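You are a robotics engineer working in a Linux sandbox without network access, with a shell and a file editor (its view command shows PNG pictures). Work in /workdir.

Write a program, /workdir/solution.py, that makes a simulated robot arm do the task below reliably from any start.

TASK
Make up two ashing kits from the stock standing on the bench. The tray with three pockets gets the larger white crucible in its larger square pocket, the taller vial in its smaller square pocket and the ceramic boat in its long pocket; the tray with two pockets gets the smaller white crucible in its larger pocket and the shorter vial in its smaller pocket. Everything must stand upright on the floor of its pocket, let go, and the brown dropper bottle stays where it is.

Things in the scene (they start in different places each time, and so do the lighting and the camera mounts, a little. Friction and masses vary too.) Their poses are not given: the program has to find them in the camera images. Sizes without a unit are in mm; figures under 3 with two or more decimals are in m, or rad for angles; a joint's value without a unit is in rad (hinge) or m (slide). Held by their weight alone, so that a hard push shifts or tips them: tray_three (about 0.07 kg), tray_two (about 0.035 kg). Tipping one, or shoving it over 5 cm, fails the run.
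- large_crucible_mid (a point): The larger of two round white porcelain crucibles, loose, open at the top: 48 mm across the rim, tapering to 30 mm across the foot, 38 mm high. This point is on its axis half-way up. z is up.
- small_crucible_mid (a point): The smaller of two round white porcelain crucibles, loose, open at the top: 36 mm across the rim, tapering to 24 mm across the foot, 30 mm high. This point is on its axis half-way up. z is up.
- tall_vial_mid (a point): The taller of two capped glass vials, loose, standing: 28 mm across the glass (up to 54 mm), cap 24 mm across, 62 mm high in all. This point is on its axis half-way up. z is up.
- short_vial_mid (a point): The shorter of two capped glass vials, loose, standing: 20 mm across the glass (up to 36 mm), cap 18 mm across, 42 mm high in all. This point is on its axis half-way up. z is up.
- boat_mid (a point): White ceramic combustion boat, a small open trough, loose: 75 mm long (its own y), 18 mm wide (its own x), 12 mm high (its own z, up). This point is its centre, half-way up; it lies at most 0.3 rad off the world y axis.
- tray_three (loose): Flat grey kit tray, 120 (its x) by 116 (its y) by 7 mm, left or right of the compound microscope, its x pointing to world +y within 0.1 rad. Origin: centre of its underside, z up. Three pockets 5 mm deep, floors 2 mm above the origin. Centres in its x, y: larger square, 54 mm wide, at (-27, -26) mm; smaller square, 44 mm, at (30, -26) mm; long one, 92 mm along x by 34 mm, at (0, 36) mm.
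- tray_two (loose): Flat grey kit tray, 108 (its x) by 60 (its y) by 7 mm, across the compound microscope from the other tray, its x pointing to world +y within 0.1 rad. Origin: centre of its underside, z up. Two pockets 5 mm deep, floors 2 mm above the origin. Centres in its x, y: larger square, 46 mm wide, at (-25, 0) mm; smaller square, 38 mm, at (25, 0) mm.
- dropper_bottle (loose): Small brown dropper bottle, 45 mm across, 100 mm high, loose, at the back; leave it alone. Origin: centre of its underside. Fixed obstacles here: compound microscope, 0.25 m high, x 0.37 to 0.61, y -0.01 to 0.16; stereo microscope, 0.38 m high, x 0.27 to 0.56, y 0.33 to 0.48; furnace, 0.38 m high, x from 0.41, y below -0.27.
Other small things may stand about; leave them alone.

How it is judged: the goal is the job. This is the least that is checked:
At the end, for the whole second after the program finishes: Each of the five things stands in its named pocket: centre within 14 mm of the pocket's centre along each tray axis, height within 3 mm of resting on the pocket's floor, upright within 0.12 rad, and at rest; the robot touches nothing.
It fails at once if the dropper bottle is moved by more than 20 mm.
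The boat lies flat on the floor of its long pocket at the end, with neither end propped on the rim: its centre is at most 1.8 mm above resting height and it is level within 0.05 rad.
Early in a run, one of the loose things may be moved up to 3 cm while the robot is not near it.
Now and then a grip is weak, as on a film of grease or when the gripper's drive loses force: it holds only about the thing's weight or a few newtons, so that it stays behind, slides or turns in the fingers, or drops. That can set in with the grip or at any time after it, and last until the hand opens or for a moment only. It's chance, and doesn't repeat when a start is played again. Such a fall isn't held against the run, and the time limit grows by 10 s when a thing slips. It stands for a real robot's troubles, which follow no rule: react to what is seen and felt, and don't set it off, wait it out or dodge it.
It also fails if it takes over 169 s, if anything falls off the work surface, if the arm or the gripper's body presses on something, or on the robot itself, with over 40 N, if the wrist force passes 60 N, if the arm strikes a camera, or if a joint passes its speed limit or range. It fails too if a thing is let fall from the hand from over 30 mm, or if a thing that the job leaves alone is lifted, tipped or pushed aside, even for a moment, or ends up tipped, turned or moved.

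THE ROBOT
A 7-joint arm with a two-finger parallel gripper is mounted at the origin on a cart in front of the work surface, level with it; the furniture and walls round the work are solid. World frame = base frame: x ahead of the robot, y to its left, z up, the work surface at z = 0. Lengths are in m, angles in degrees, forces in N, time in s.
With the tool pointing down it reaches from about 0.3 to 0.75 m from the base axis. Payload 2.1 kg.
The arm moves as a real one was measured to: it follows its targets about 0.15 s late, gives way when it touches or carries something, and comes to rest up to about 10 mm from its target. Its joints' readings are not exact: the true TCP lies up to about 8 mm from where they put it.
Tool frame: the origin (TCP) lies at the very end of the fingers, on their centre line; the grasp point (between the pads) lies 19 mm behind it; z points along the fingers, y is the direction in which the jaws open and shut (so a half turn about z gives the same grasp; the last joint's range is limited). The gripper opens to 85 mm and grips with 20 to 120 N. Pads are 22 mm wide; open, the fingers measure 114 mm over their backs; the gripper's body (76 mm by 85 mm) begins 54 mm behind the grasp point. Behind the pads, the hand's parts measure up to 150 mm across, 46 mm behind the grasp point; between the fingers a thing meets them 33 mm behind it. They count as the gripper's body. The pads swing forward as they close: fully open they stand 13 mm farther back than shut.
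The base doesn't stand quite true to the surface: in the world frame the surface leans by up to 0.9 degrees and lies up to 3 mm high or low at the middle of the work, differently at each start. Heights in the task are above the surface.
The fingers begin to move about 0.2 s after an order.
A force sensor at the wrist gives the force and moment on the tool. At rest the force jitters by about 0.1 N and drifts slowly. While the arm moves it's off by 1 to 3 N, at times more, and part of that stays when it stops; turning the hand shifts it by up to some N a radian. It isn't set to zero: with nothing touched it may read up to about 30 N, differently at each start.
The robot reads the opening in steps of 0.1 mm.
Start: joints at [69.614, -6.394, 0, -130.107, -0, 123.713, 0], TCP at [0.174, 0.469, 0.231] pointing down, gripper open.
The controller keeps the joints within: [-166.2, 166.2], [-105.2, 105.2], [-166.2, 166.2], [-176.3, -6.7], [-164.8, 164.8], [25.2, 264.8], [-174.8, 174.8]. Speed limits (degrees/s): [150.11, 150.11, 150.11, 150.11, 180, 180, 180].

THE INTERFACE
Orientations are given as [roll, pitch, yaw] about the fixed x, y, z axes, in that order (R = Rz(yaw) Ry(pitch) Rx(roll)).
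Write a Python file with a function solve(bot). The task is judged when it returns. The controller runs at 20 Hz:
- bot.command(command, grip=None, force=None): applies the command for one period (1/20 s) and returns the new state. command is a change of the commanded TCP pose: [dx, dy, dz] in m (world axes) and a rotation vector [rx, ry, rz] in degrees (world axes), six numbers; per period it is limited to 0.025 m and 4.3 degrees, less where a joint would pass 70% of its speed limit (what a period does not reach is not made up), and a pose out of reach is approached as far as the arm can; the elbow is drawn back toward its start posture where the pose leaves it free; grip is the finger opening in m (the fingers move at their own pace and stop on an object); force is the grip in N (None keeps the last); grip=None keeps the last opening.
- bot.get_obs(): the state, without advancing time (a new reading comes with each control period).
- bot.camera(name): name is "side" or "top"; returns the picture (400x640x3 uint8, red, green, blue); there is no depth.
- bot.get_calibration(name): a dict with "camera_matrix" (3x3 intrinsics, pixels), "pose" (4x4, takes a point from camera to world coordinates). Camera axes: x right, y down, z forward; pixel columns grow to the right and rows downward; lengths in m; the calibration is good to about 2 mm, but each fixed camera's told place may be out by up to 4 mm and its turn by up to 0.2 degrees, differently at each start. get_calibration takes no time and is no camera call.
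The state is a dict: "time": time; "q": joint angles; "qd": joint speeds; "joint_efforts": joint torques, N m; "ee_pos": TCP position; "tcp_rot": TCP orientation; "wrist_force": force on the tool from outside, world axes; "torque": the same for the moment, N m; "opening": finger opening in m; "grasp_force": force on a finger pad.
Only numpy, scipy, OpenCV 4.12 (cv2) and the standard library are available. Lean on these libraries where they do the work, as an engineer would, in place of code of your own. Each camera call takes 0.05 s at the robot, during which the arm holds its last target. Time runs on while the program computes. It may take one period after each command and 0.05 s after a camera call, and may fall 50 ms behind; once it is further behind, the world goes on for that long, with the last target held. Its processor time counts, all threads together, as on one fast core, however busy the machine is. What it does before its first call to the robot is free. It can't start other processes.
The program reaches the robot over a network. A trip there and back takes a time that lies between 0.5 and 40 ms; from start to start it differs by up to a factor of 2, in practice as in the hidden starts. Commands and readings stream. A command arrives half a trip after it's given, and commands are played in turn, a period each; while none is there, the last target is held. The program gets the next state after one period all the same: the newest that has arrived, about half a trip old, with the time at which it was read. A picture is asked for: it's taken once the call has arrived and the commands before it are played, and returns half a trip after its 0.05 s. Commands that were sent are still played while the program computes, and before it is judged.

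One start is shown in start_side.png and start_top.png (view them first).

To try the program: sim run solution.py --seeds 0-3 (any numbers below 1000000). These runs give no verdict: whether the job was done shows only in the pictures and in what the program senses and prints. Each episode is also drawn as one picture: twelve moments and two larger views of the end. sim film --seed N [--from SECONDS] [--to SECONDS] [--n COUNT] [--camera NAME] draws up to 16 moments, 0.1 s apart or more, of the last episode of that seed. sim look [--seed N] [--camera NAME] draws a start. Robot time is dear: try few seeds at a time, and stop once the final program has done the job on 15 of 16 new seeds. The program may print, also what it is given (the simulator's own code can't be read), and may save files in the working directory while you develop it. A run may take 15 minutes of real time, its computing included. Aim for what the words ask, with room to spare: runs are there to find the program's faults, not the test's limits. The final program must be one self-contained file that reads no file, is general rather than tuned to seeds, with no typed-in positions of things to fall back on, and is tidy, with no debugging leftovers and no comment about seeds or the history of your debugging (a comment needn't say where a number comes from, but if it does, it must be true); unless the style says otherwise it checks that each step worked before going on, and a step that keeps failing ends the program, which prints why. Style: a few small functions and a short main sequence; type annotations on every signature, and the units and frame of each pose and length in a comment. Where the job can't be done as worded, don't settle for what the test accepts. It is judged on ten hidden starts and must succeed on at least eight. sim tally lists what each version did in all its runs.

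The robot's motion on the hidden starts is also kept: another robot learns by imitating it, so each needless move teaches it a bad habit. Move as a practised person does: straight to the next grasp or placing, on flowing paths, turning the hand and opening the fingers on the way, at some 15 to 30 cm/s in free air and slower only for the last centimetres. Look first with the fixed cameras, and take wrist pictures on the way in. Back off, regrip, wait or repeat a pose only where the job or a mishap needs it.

View /workdir/start_side.png

View /workdir/start_top.png

```bash
cd /workdir; ls -la; sim --help; sim run --help; sim look --help; sim film --help; nproc; python3 -c "import cv2,scipy,numpy;print(cv2.__version__,scipy.__version__,numpy.__version__)"; python3 -c "import matplotlib"
```

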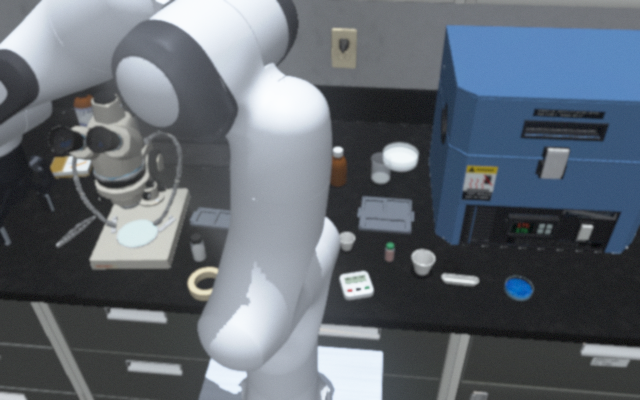

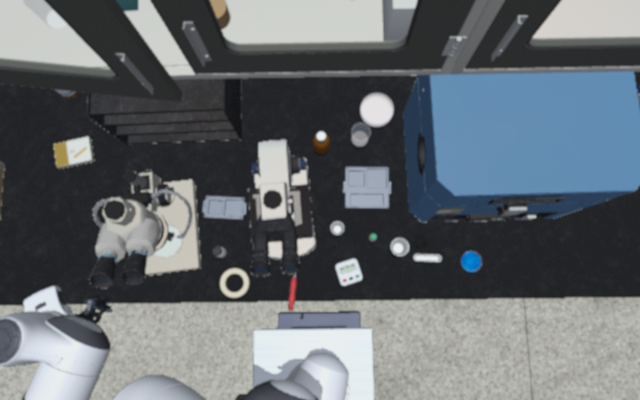

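```text
total 680
drwxr-xr-x  3 agent agent   4096 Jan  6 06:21 .
drwxr-xr-x 23 root  root    4096 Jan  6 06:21 ..
drwxr-xr-x  2 agent agent   4096 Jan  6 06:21 pics
-rw-r--r--  1 agent agent 367021 Jan  1  1970 start_side.png
-rw-r--r--  1 agent agent 314268 Jan  1  1970 start_top.png
usage: sim [-h] {run,look,film,tally} ...

positional arguments:
  {run,look,film,tally}

options:
  -h, --help            show this help message and exit
usage: sim run [-h] [--seeds SEEDS] [--film] program

positional arguments:
  program

options:
  -h, --help     show this help message and exit
  --seeds SEEDS
  --film
usage: sim look [-h] [--seed SEED] [--camera CAMERA]

options:
  -h, --help       show this help message and exit
  --seed SEED
  --camera CAMERA
usage: sim film [-h] [--seed SEED] [--from START] [--to STOP] [--n N]
                [--camera CAMERA]

options:
  -h, --help       show this help message and exit
  --seed SEED
  --from START
  --to STOP
  --n N
  --camera CAMERA
4
4.12.0 1.16.1 2.3.5
Traceback (most recent call last):
  File "<string>", line 1, in <module>
    import matplotlib
ModuleNotFoundError: No module named 'matplotlib'
```

```bash
cd /workdir; for s in 1 2 3; do sim look --seed $s --camera top; done; sim look --seed 1 --camera wrist; sim tally; ls -la pics
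```

```text
picture: /workdir/pics/look_1.png
picture: /workdir/pics/look_2.png
picture: /workdir/pics/look_3.png
no runs yet
total 928
drwxr-xr-x 2 agent agent   4096 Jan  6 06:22 .
drwxr-xr-x 3 agent agent   4096 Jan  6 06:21 ..
-rw-r--r-- 1 agent agent 309684 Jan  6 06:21 look_1.png
-rw-r--r-- 1 agent agent 316700 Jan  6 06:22 look_2.png
-rw-r--r-- 1 agent agent 310600 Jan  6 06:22 look_3.png
refused: cameras: side, top
```

```bash
cd /workdir; mkdir -p data; for s in $(seq 0 23); do for c in top side; do sim look --seed $s --camera $c >/dev/null; cp pics/look_$s.png data/${c}_$s.png; done; done
cat > probe.py <<'E'
import numpy as np, cv2, pickle, time
def solve(bot):
    np.set_printoptions(precision=4,suppress=True)
    d={}
    for c in ("top","side"):
        d[c+"_cal"]=bot.get_calibration(c); print(d[c+"_cal"])
        d[c]=[bot.camera(c) for _ in range(4)]
    d['obs']=bot.get_obs(); print(d['obs'])
    pickle.dump(d,open(f"data/probe_{int(time.time()*1000)}.pkl","wb"))
E
sim run probe.py --seeds 0-1; ls data | grep probe
python3 - <<'E'
import cv2,numpy as np
ims=[cv2.resize(cv2.imread(f'data/top_{s}.png')[90:320,170:510],None,fx=2,fy=2,interpolation=cv2.INTER_CUBIC) for s in range(12)]
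cv2.imwrite('m.png',np.vstack([np.hstack(ims[i:i+3]) for i in range(0,12,3)]))
E
```

View /workdir/m.png

```text
seed 0: ran (1.77 s)
  peaks (forces smoothed over 0.04 s; joint_speed as a share of its limit): {'wrist_N': 0.04, 'joint_speed': 0.0}
  printed:
    {'camera_matrix': array([[499.0996,   0.    , 322.3205],
           [  0.    , 499.0996, 202.1497],
           [  0.    ,   0.    ,   1.    ]]), 'pose': array([[-0.0029, -0.9792,  0.2029,  0.2343],
           [-1.    ,  0.0043,  0.0064, -0.0244],
           [-0.0071, -0.2029, -0.9792,  1.3888],
           [ 0.    ,  0.    ,  0.    ,  1.    ]])}
    {'camera_matrix': array([[571.0211,   0.    , 326.2285],
           [  0.    , 571.0211, 196.9652],
           [  0.    ,   0.    ,   1.    ]]), 'pose': array([[ 0.0736, -0.6447,  0.7609, -0.5128],
           [-0.997 , -0.0289,  0.0719, -0.1405],
           [-0.0244, -0.7639, -0.6449,  0.907 ],
           [ 0.    ,  0.    ,  0.    ,  1.    ]])}
    {'time': 0.475, 'q': array([  69.6146,   -6.4356,   -0.0004, -130.1621,    0.0019,  123.7053,
              0.0006]), 'qd': array([ 0.1081, -0.0496,  0.0222, -0.0072,  0.0449, -0.036 , -0.014 ]), 'joint_efforts': array([ -0.1074, -26.9148,  -0.1786,  22.858 ,   0.6635,   2.4325,
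            -0.0335]), 'ee_pos': array([0.174 , 0.4683, 0.2312]), 'tcp_rot': array([-179.9984,    0.0212,   69.6126]), 'wrist_force': array([  3.7959,   7.2451, -12.3725]), 'torque': array([ 0.1802, -0.2218, -0.0853]), 'grasp_force': 0.0, 'opening': 0.085386}
seed 1: ran (1.77 s)
  peaks (forces smoothed over 0.04 s; joint_speed as a share of its limit): {'wrist_N': 0.05, 'joint_speed': 0.0}
  printed:
    {'camera_matrix': array([[499.0996,   0.    , 322.3205],
           [  0.    , 499.0996, 202.1497],
           [  0.    ,   0.    ,   1.    ]]), 'pose': array([[-0.019 , -0.9857,  0.1676,  0.2534],
           [-0.9998,  0.0179, -0.0085, -0.0231],
           [ 0.0054, -0.1677, -0.9858,  1.3861],
           [ 0.    ,  0.    ,  0.    ,  1.    ]])}
    {'camera_matrix': array([[571.0211,   0.    , 326.2285],
           [  0.    , 571.0211, 196.9652],
           [  0.    ,   0.    ,   1.    ]]), 'pose': array([[ 0.0692, -0.6758,  0.7338, -0.4839],
           [-0.9976, -0.0421,  0.0553, -0.127 ],
           [-0.0065, -0.7359, -0.6771,  0.9402],
           [ 0.    ,  0.    ,  0.    ,  1.    ]])}
    {'time': 0.475, 'q': array([  69.6154,   -6.4359,   -0.0008, -130.1584,   -0.0005,  123.704 ,
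              0.0032]), 'qd': array([ 0.0096, -0.0355, -0.0329,  0.0317, -0.0911, -0.0186,  0.009 ]), 'joint_efforts': array([ -0.3266, -26.5634,  -0.4694,  22.965 ,   0.6636,   2.4421,
            -0.0174]), 'ee_pos': array([0.174 , 0.4684, 0.2313]), 'tcp_rot': array([179.9997,   0.0185,  69.6116]), 'wrist_force': array([ 1.092 , -6.9092, -3.1965]), 'torque': array([-0.0667,  0.0185, -0.0849]), 'grasp_force': 0.0, 'opening': 0.085386}
2 run
probe_1799216782352.pkl
probe_1799216782472.pkl
cp: cannot stat 'pics/look_0.png': No such file or directory
cp: cannot stat 'pics/look_0.png': No such file or directory
cp: cannot stat 'pics/look_4.png': No such file or directory
cp: cannot stat 'pics/look_4.png': No such file or directory
[ WARN:0@0.022] global loadsave.cpp:275 findDecoder imread_('data/top_0.png'): can't open/read file: check file path/integrity
Traceback (most recent call last):
  File "<stdin>", line 2, in <module>
TypeError: 'NoneType' object is not subscriptable
```

```text
The path /workdir/m.png does not exist. Please provide a valid path.
```

```bash
cd /workdir; ls data pics; sim look --seed 0 --camera top; sim look --seed 4 --camera top; sim look --seed 5 --camera side; sim look --seed 30
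```

```text
data:
probe_1799216782352.pkl
probe_1799216782472.pkl
side_1.png
side_10.png
side_11.png
side_12.png
side_13.png
side_14.png
side_15.png
side_16.png
side_17.png
side_18.png
side_19.png
side_2.png
side_20.png
side_21.png
side_22.png
side_23.png
side_3.png
side_5.png
side_6.png
side_7.png
side_8.png
side_9.png
top_1.png
top_10.png
top_11.png
top_12.png
top_13.png
top_14.png
top_15.png
top_16.png
top_17.png
top_18.png
top_19.png
top_2.png
top_20.png
top_21.png
top_22.png
top_23.png
top_3.png
top_5.png
top_6.png
top_7.png
top_8.png
top_9.png

pics:
look_1.png
look_10.png
look_11.png
look_12.png
look_13.png
look_14.png
look_15.png
look_16.png
look_17.png
look_18.png
look_19.png
look_2.png
look_20.png
look_21.png
look_22.png
look_23.png
look_24.png
look_25.png
look_26.png
look_27.png
look_28.png
look_29.png
look_3.png
look_30.png
look_31.png
look_32.png
look_33.png
look_34.png
look_35.png
look_36.png
look_37.png
look_38.png
look_39.png
look_40.png
look_41.png
look_42.png
look_43.png
look_44.png
look_45.png
look_46.png
look_47.png
look_48.png
look_49.png
look_5.png
look_50.png
look_51.png
look_52.png
look_6.png
look_7.png
look_8.png
look_9.png
picture: /workdir/pics/look_53.png
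picture: /workdir/pics/look_54.png
picture: /workdir/pics/look_55.png
picture: /workdir/pics/look_56.png
```

```bash
cd /workdir; rm data/*.png; for s in $(seq 0 23); do for c in top side; do p=$(sim look --seed $s --camera $c | awk '{print $2}'); mv $p data/${c}_$s.png; done; done; rm pics/look*
python3 - <<'E'
import cv2,numpy as np
ims=[cv2.resize(cv2.imread(f'data/top_{s}.png')[90:320,170:510],None,fx=2,fy=2,interpolation=cv2.INTER_CUBIC) for s in range(12)]
cv2.imwrite('m.png',np.vstack([np.hstack(ims[i:i+3]) for i in range(0,12,3)]))
ims=[cv2.resize(cv2.imread(f'data/side_{s}.png')[110:340,170:560],None,fx=1.7,fy=1.7,interpolation=cv2.INTER_CUBIC) for s in range(12)]
cv2.imwrite('m2.png',np.vstack([np.hstack(ims[i:i+3]) for i in range(0,12,3)]))
E
```

View /workdir/m.png

View /workdir/m2.png

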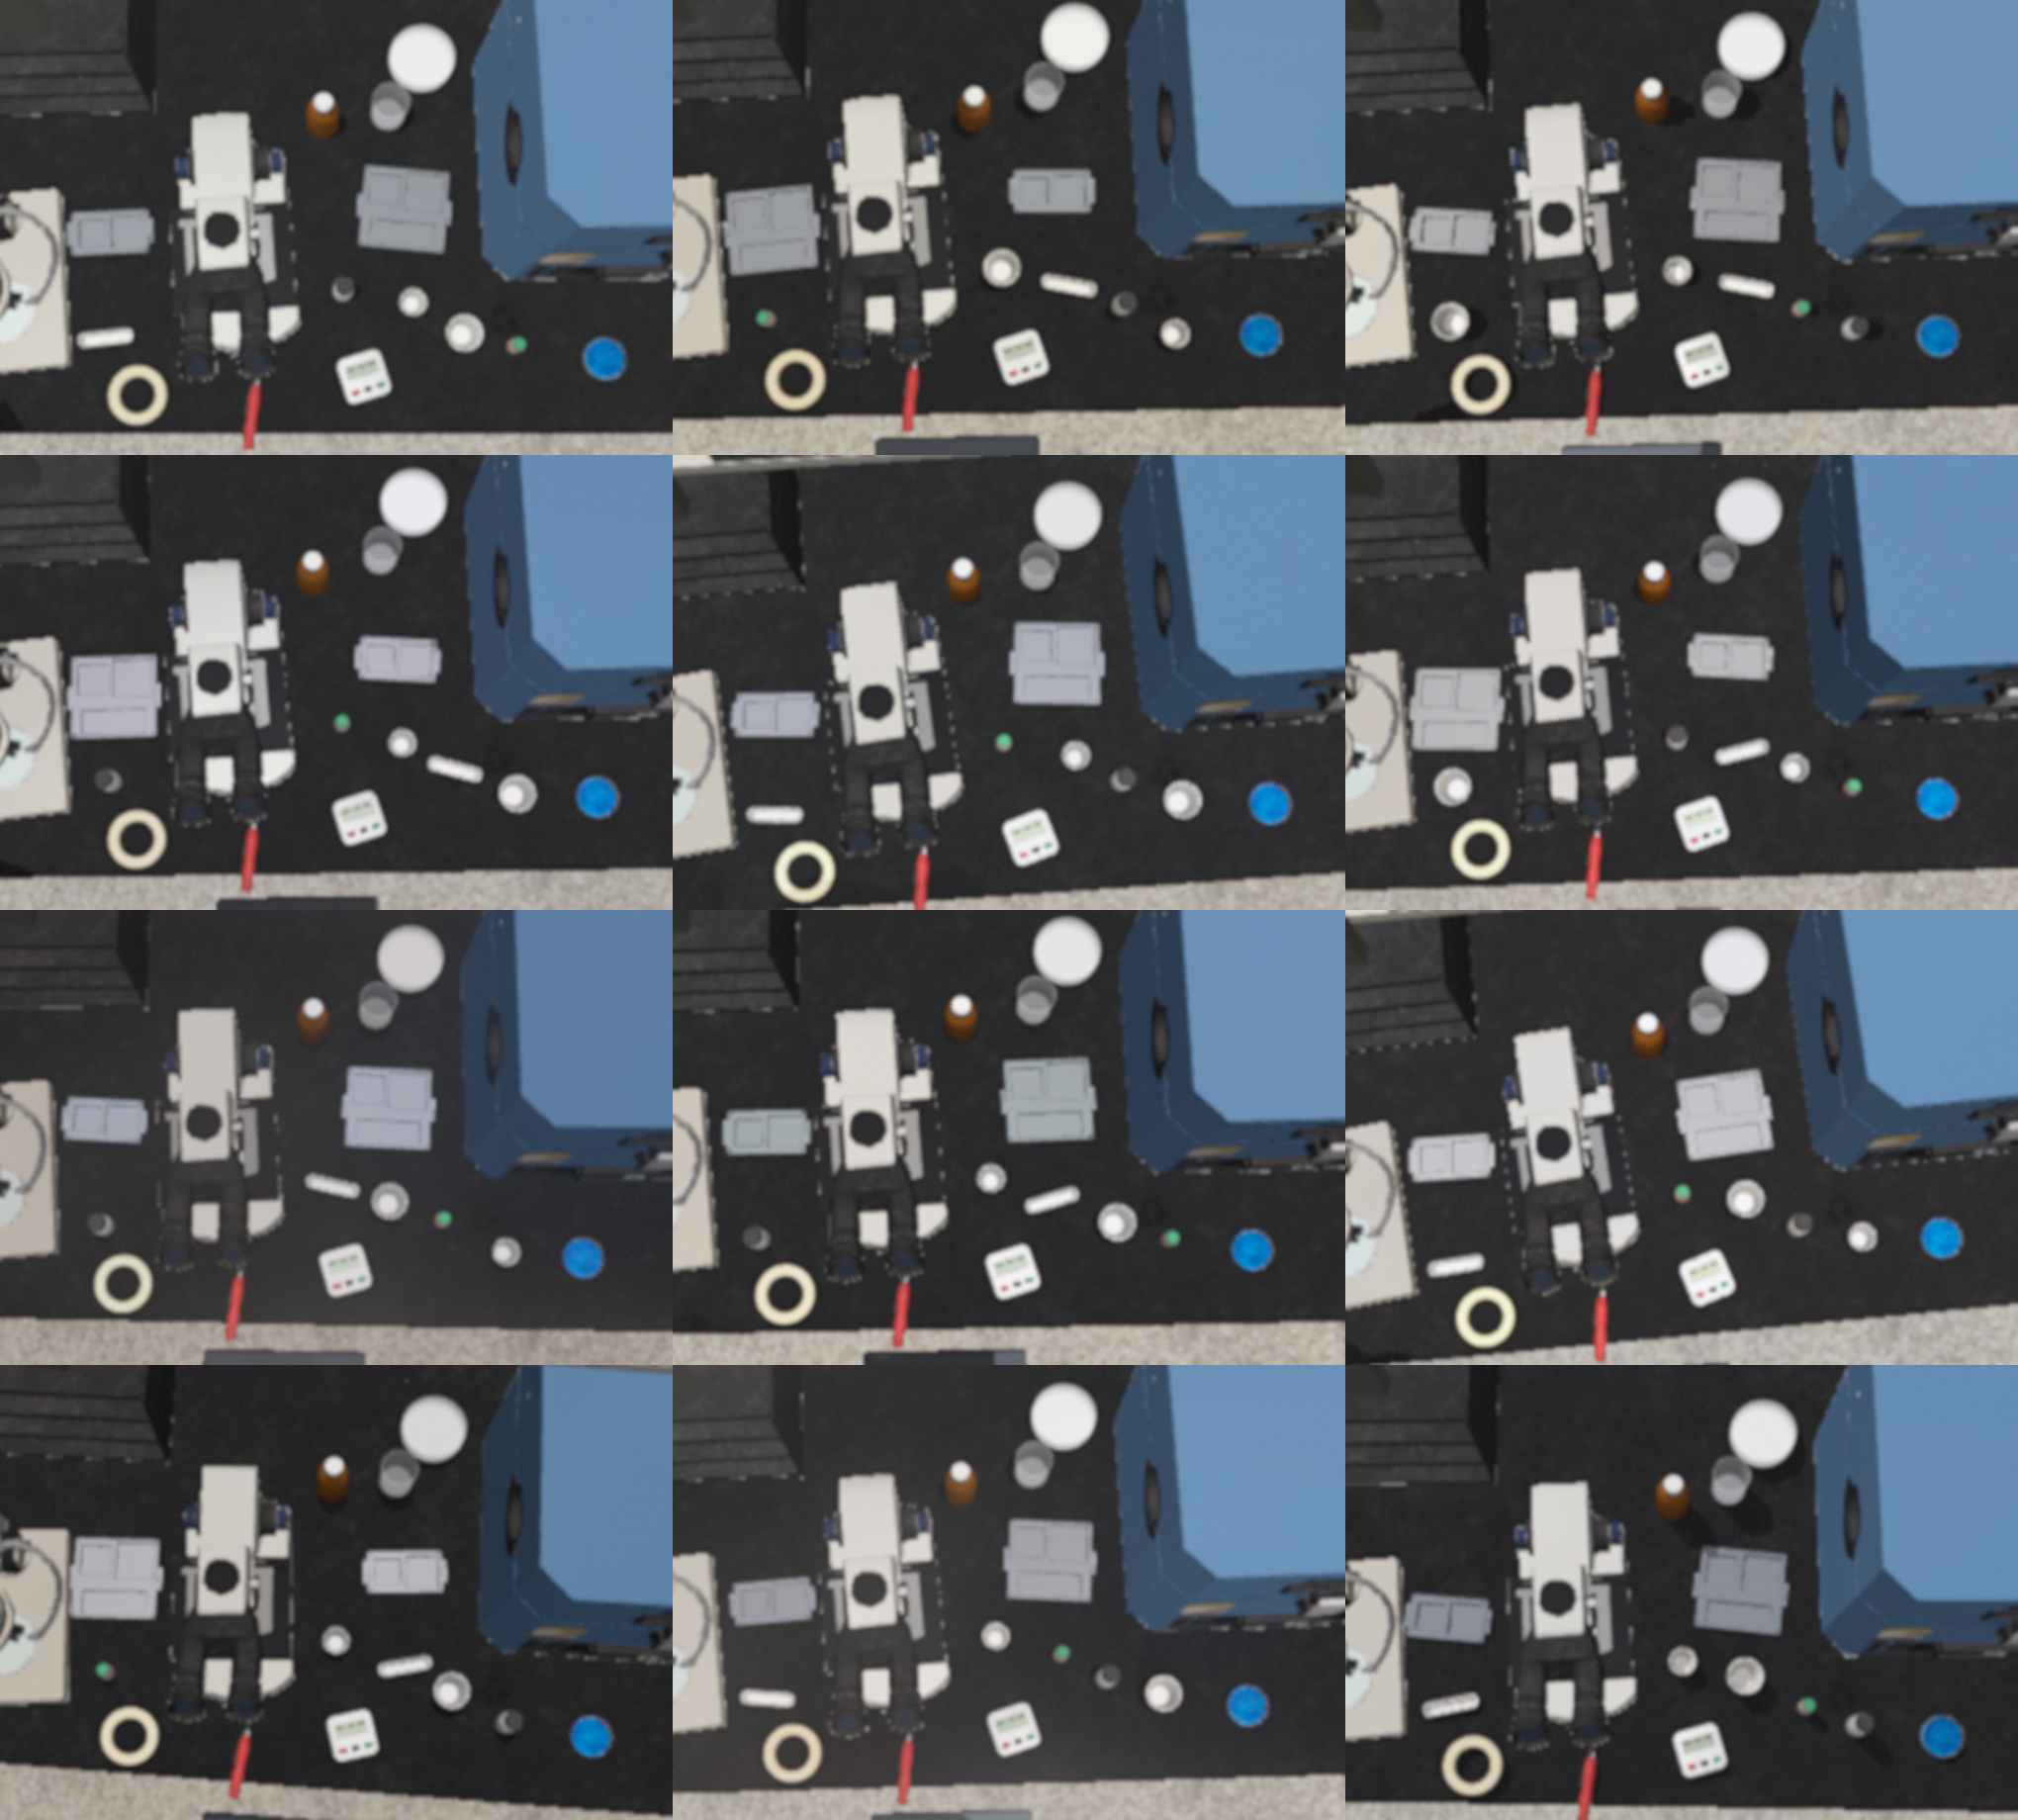

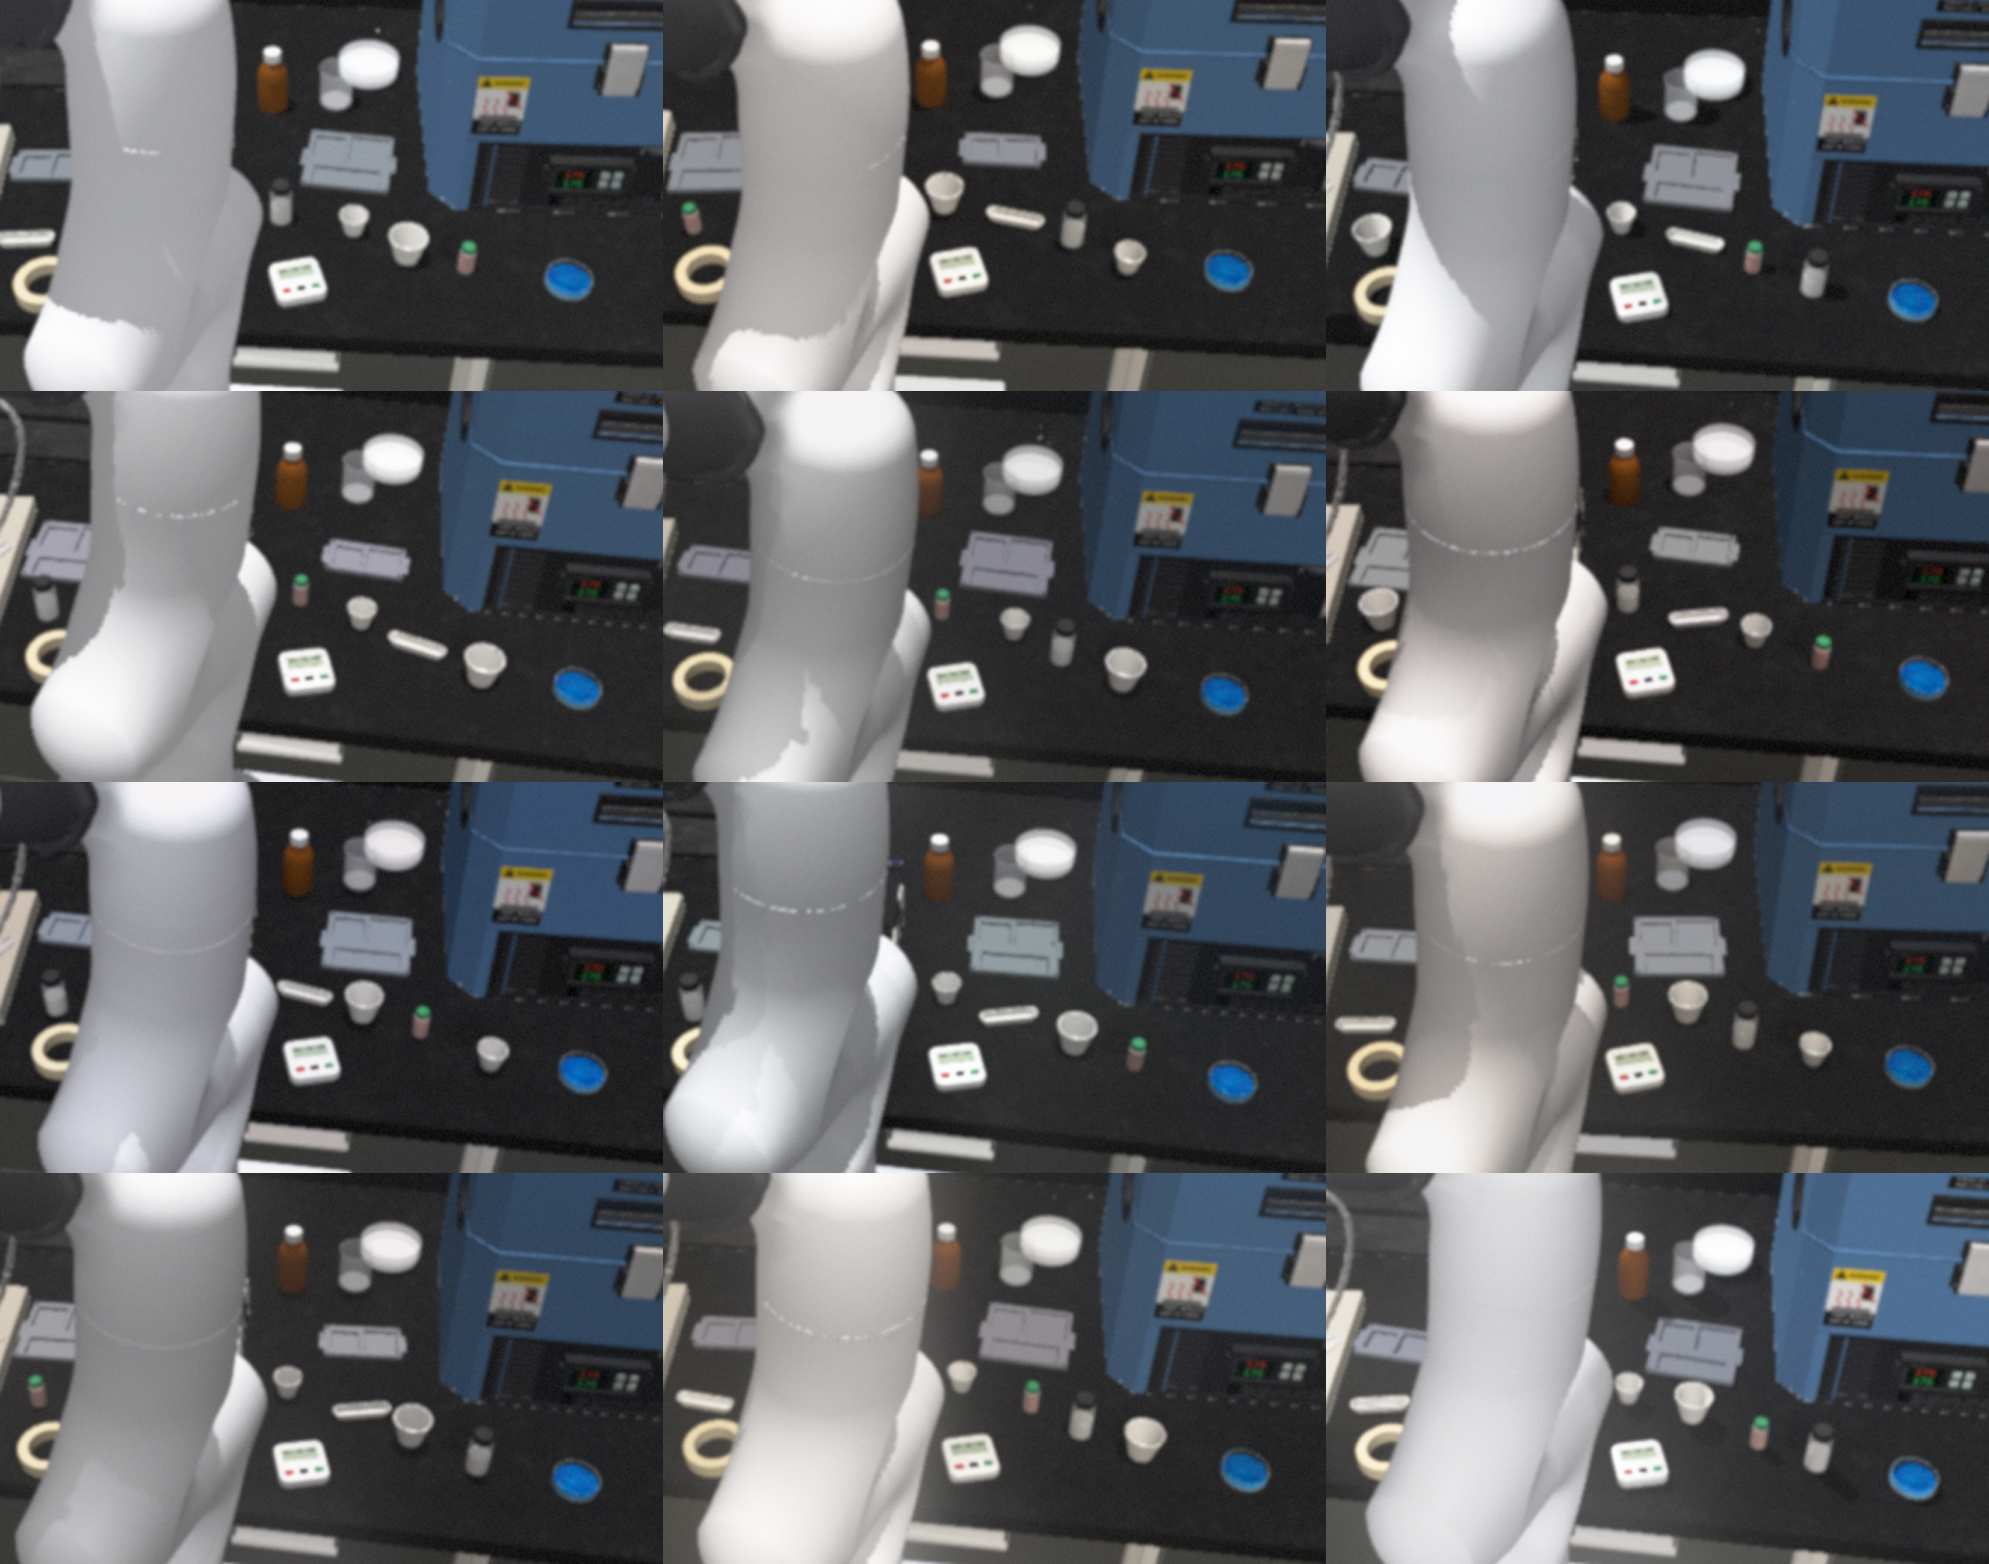

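```bash
cd /workdir; cat > explore.py <<'E'
import numpy as np, cv2, pickle, time
from scipy.spatial.transform import Rotation as R
def solve(bot):
    d={'cal':{c:bot.get_calibration(c) for c in("top","side")},'shots':[],'log':[]}
    o=bot.get_obs(); cmd=np.array(o['ee_pos']); yaw=[o['tcp_rot'][2]]
    def shot():
        d['shots'].append((bot.get_obs(),bot.camera('top'),bot.camera('side')))
    def go(p,y=90,grip=None,v=.2,rest=10):
        nonlocal cmd
        p=np.array(p);n=int(max(np.linalg.norm(p-cmd)/v,.6)*20*1.2);a=cmd.copy();y0=yaw[0]
        for i in range(1,n+1+rest):
            s=min(i/n,1);s=s*s*(3-2*s);t=a+(p-a)*s;yy=y0+(y-y0)*s
            o=bot.command([*(t-cmd),0,0,yy-yaw[0]],grip=grip);cmd=t;yaw[0]=yy
            d['log'].append((cmd.copy(),yy,o))
        if rest: print(p,np.round(np.array(o['ee_pos'])-p,4),np.round(o['tcp_rot'],2),np.round(o['q'],1),np.round(o['wrist_force'],1),o['opening']);shot()
    shot()
    go([.19,.27,.23],rest=0)
    go([.37,.245,.12],grip=.05)
    go([.48,.245,.08])
    go([.48,.245,.03],grip=.03)
    go([.40,.245,.30],grip=.0)
    go([.40,-.12,.30],grip=.05)
    go([.52,-.17,.08])
    go([.52,-.17,.03])
    go([.40,-.10,.10],grip=.085)
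    go([.33,-.32,.10])
    pickle.dump(d,open("data/explore.pkl","wb"))
E
sim run explore.py --seeds 0
python3 - <<'E'
import cv2,numpy as np,pickle
d=pickle.load(open('data/explore.pkl','rb'))
for k,n in((1,'m.png'),(2,'m2.png')):
    ims=[s[k][:,:,::-1] for s in d['shots'][1:]]
    cv2.imwrite(n,np.vstack([np.hstack(ims[i:i+3]) for i in range(0,9,3)]))
E
```

View /workdir/m.png

View /workdir/m2.png

```text
seed 0: ran (19.07 s)
  peaks (forces smoothed over 0.04 s; joint_speed as a share of its limit): {'wrist_N': 5.26, 'joint_speed': 0.41}
  printed:
    [0.37  0.245 0.12 ] [-0.0026 -0.0032 -0.0003] [-179.8     0.97   89.67] [  50.8   -5.1  -17.4 -147.2   -3.6  141.6  -53.4] [  2.9   7.2 -12.1] 0.050008000000000004
    [0.48  0.245 0.08 ] [-0.0006 -0.002  -0.0023] [179.91   0.81  89.67] [  40.2   14.5  -13.  -129.6    4.1  143.3  -65.3] [  2.9   7.2 -12.4] 0.050008000000000004
    [0.48  0.245 0.03 ] [-0.0024 -0.0094  0.0023] [-179.31    0.95   89.33] [  34.7   19.8   -8.  -129.9    4.1  148.3  -65.7] [  3.1   7.3 -12. ] 0.030058
    [0.4   0.245 0.3  ] [ 0.0016  0.0045 -0.0021] [179.99  -1.51  90.64] [  34.1  -15.2   -2.7 -129.4    0.6  115.   -59.4] [  3.2   7.6 -12.3] 0.0
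    [ 0.4  -0.12  0.3 ] [-0.0032  0.0017 -0.001 ] [-180.      0.27   89.6 ] [   4.   -26.6  -18.1 -138.1   -9.   112.5  -98.5] [  3.1   7.4 -12. ] 0.050008000000000004
    [ 0.52 -0.17  0.08] [-0.0047  0.0009 -0.0006] [-178.98    0.39   89.61] [  -7.4   15.1  -10.5 -128.     3.3  141.9 -109.8] [  2.9   7.4 -12.1] 0.050008000000000004
    [ 0.52 -0.17  0.03] [-0.0051  0.0014 -0.0001] [-178.85    0.2    89.64] [ -11.3   21.1   -6.4 -128.     3.3  147.9 -109.8] [  2.8   7.6 -12.2] 0.050008000000000004
    [ 0.4 -0.1  0.1] [ 0.0028  0.0013 -0.0013] [179.51  -0.69  90.43] [ -11.1   -6.3   -3.  -153.4    0.9  147.4 -105.3] [  3.1   7.2 -12.2] 0.08498700000000001
    [ 0.33 -0.32  0.1 ] [ 0.0004  0.0013 -0.    ] [179.56   0.91  89.66] [ -29.8   -0.2  -14.1 -145.8   -0.7  146.6 -132.9] [  2.9   7.4 -12.5] 0.08498700000000001
seed 0 drawn, picture: /workdir/pics/film_3_0.png
1 run
```

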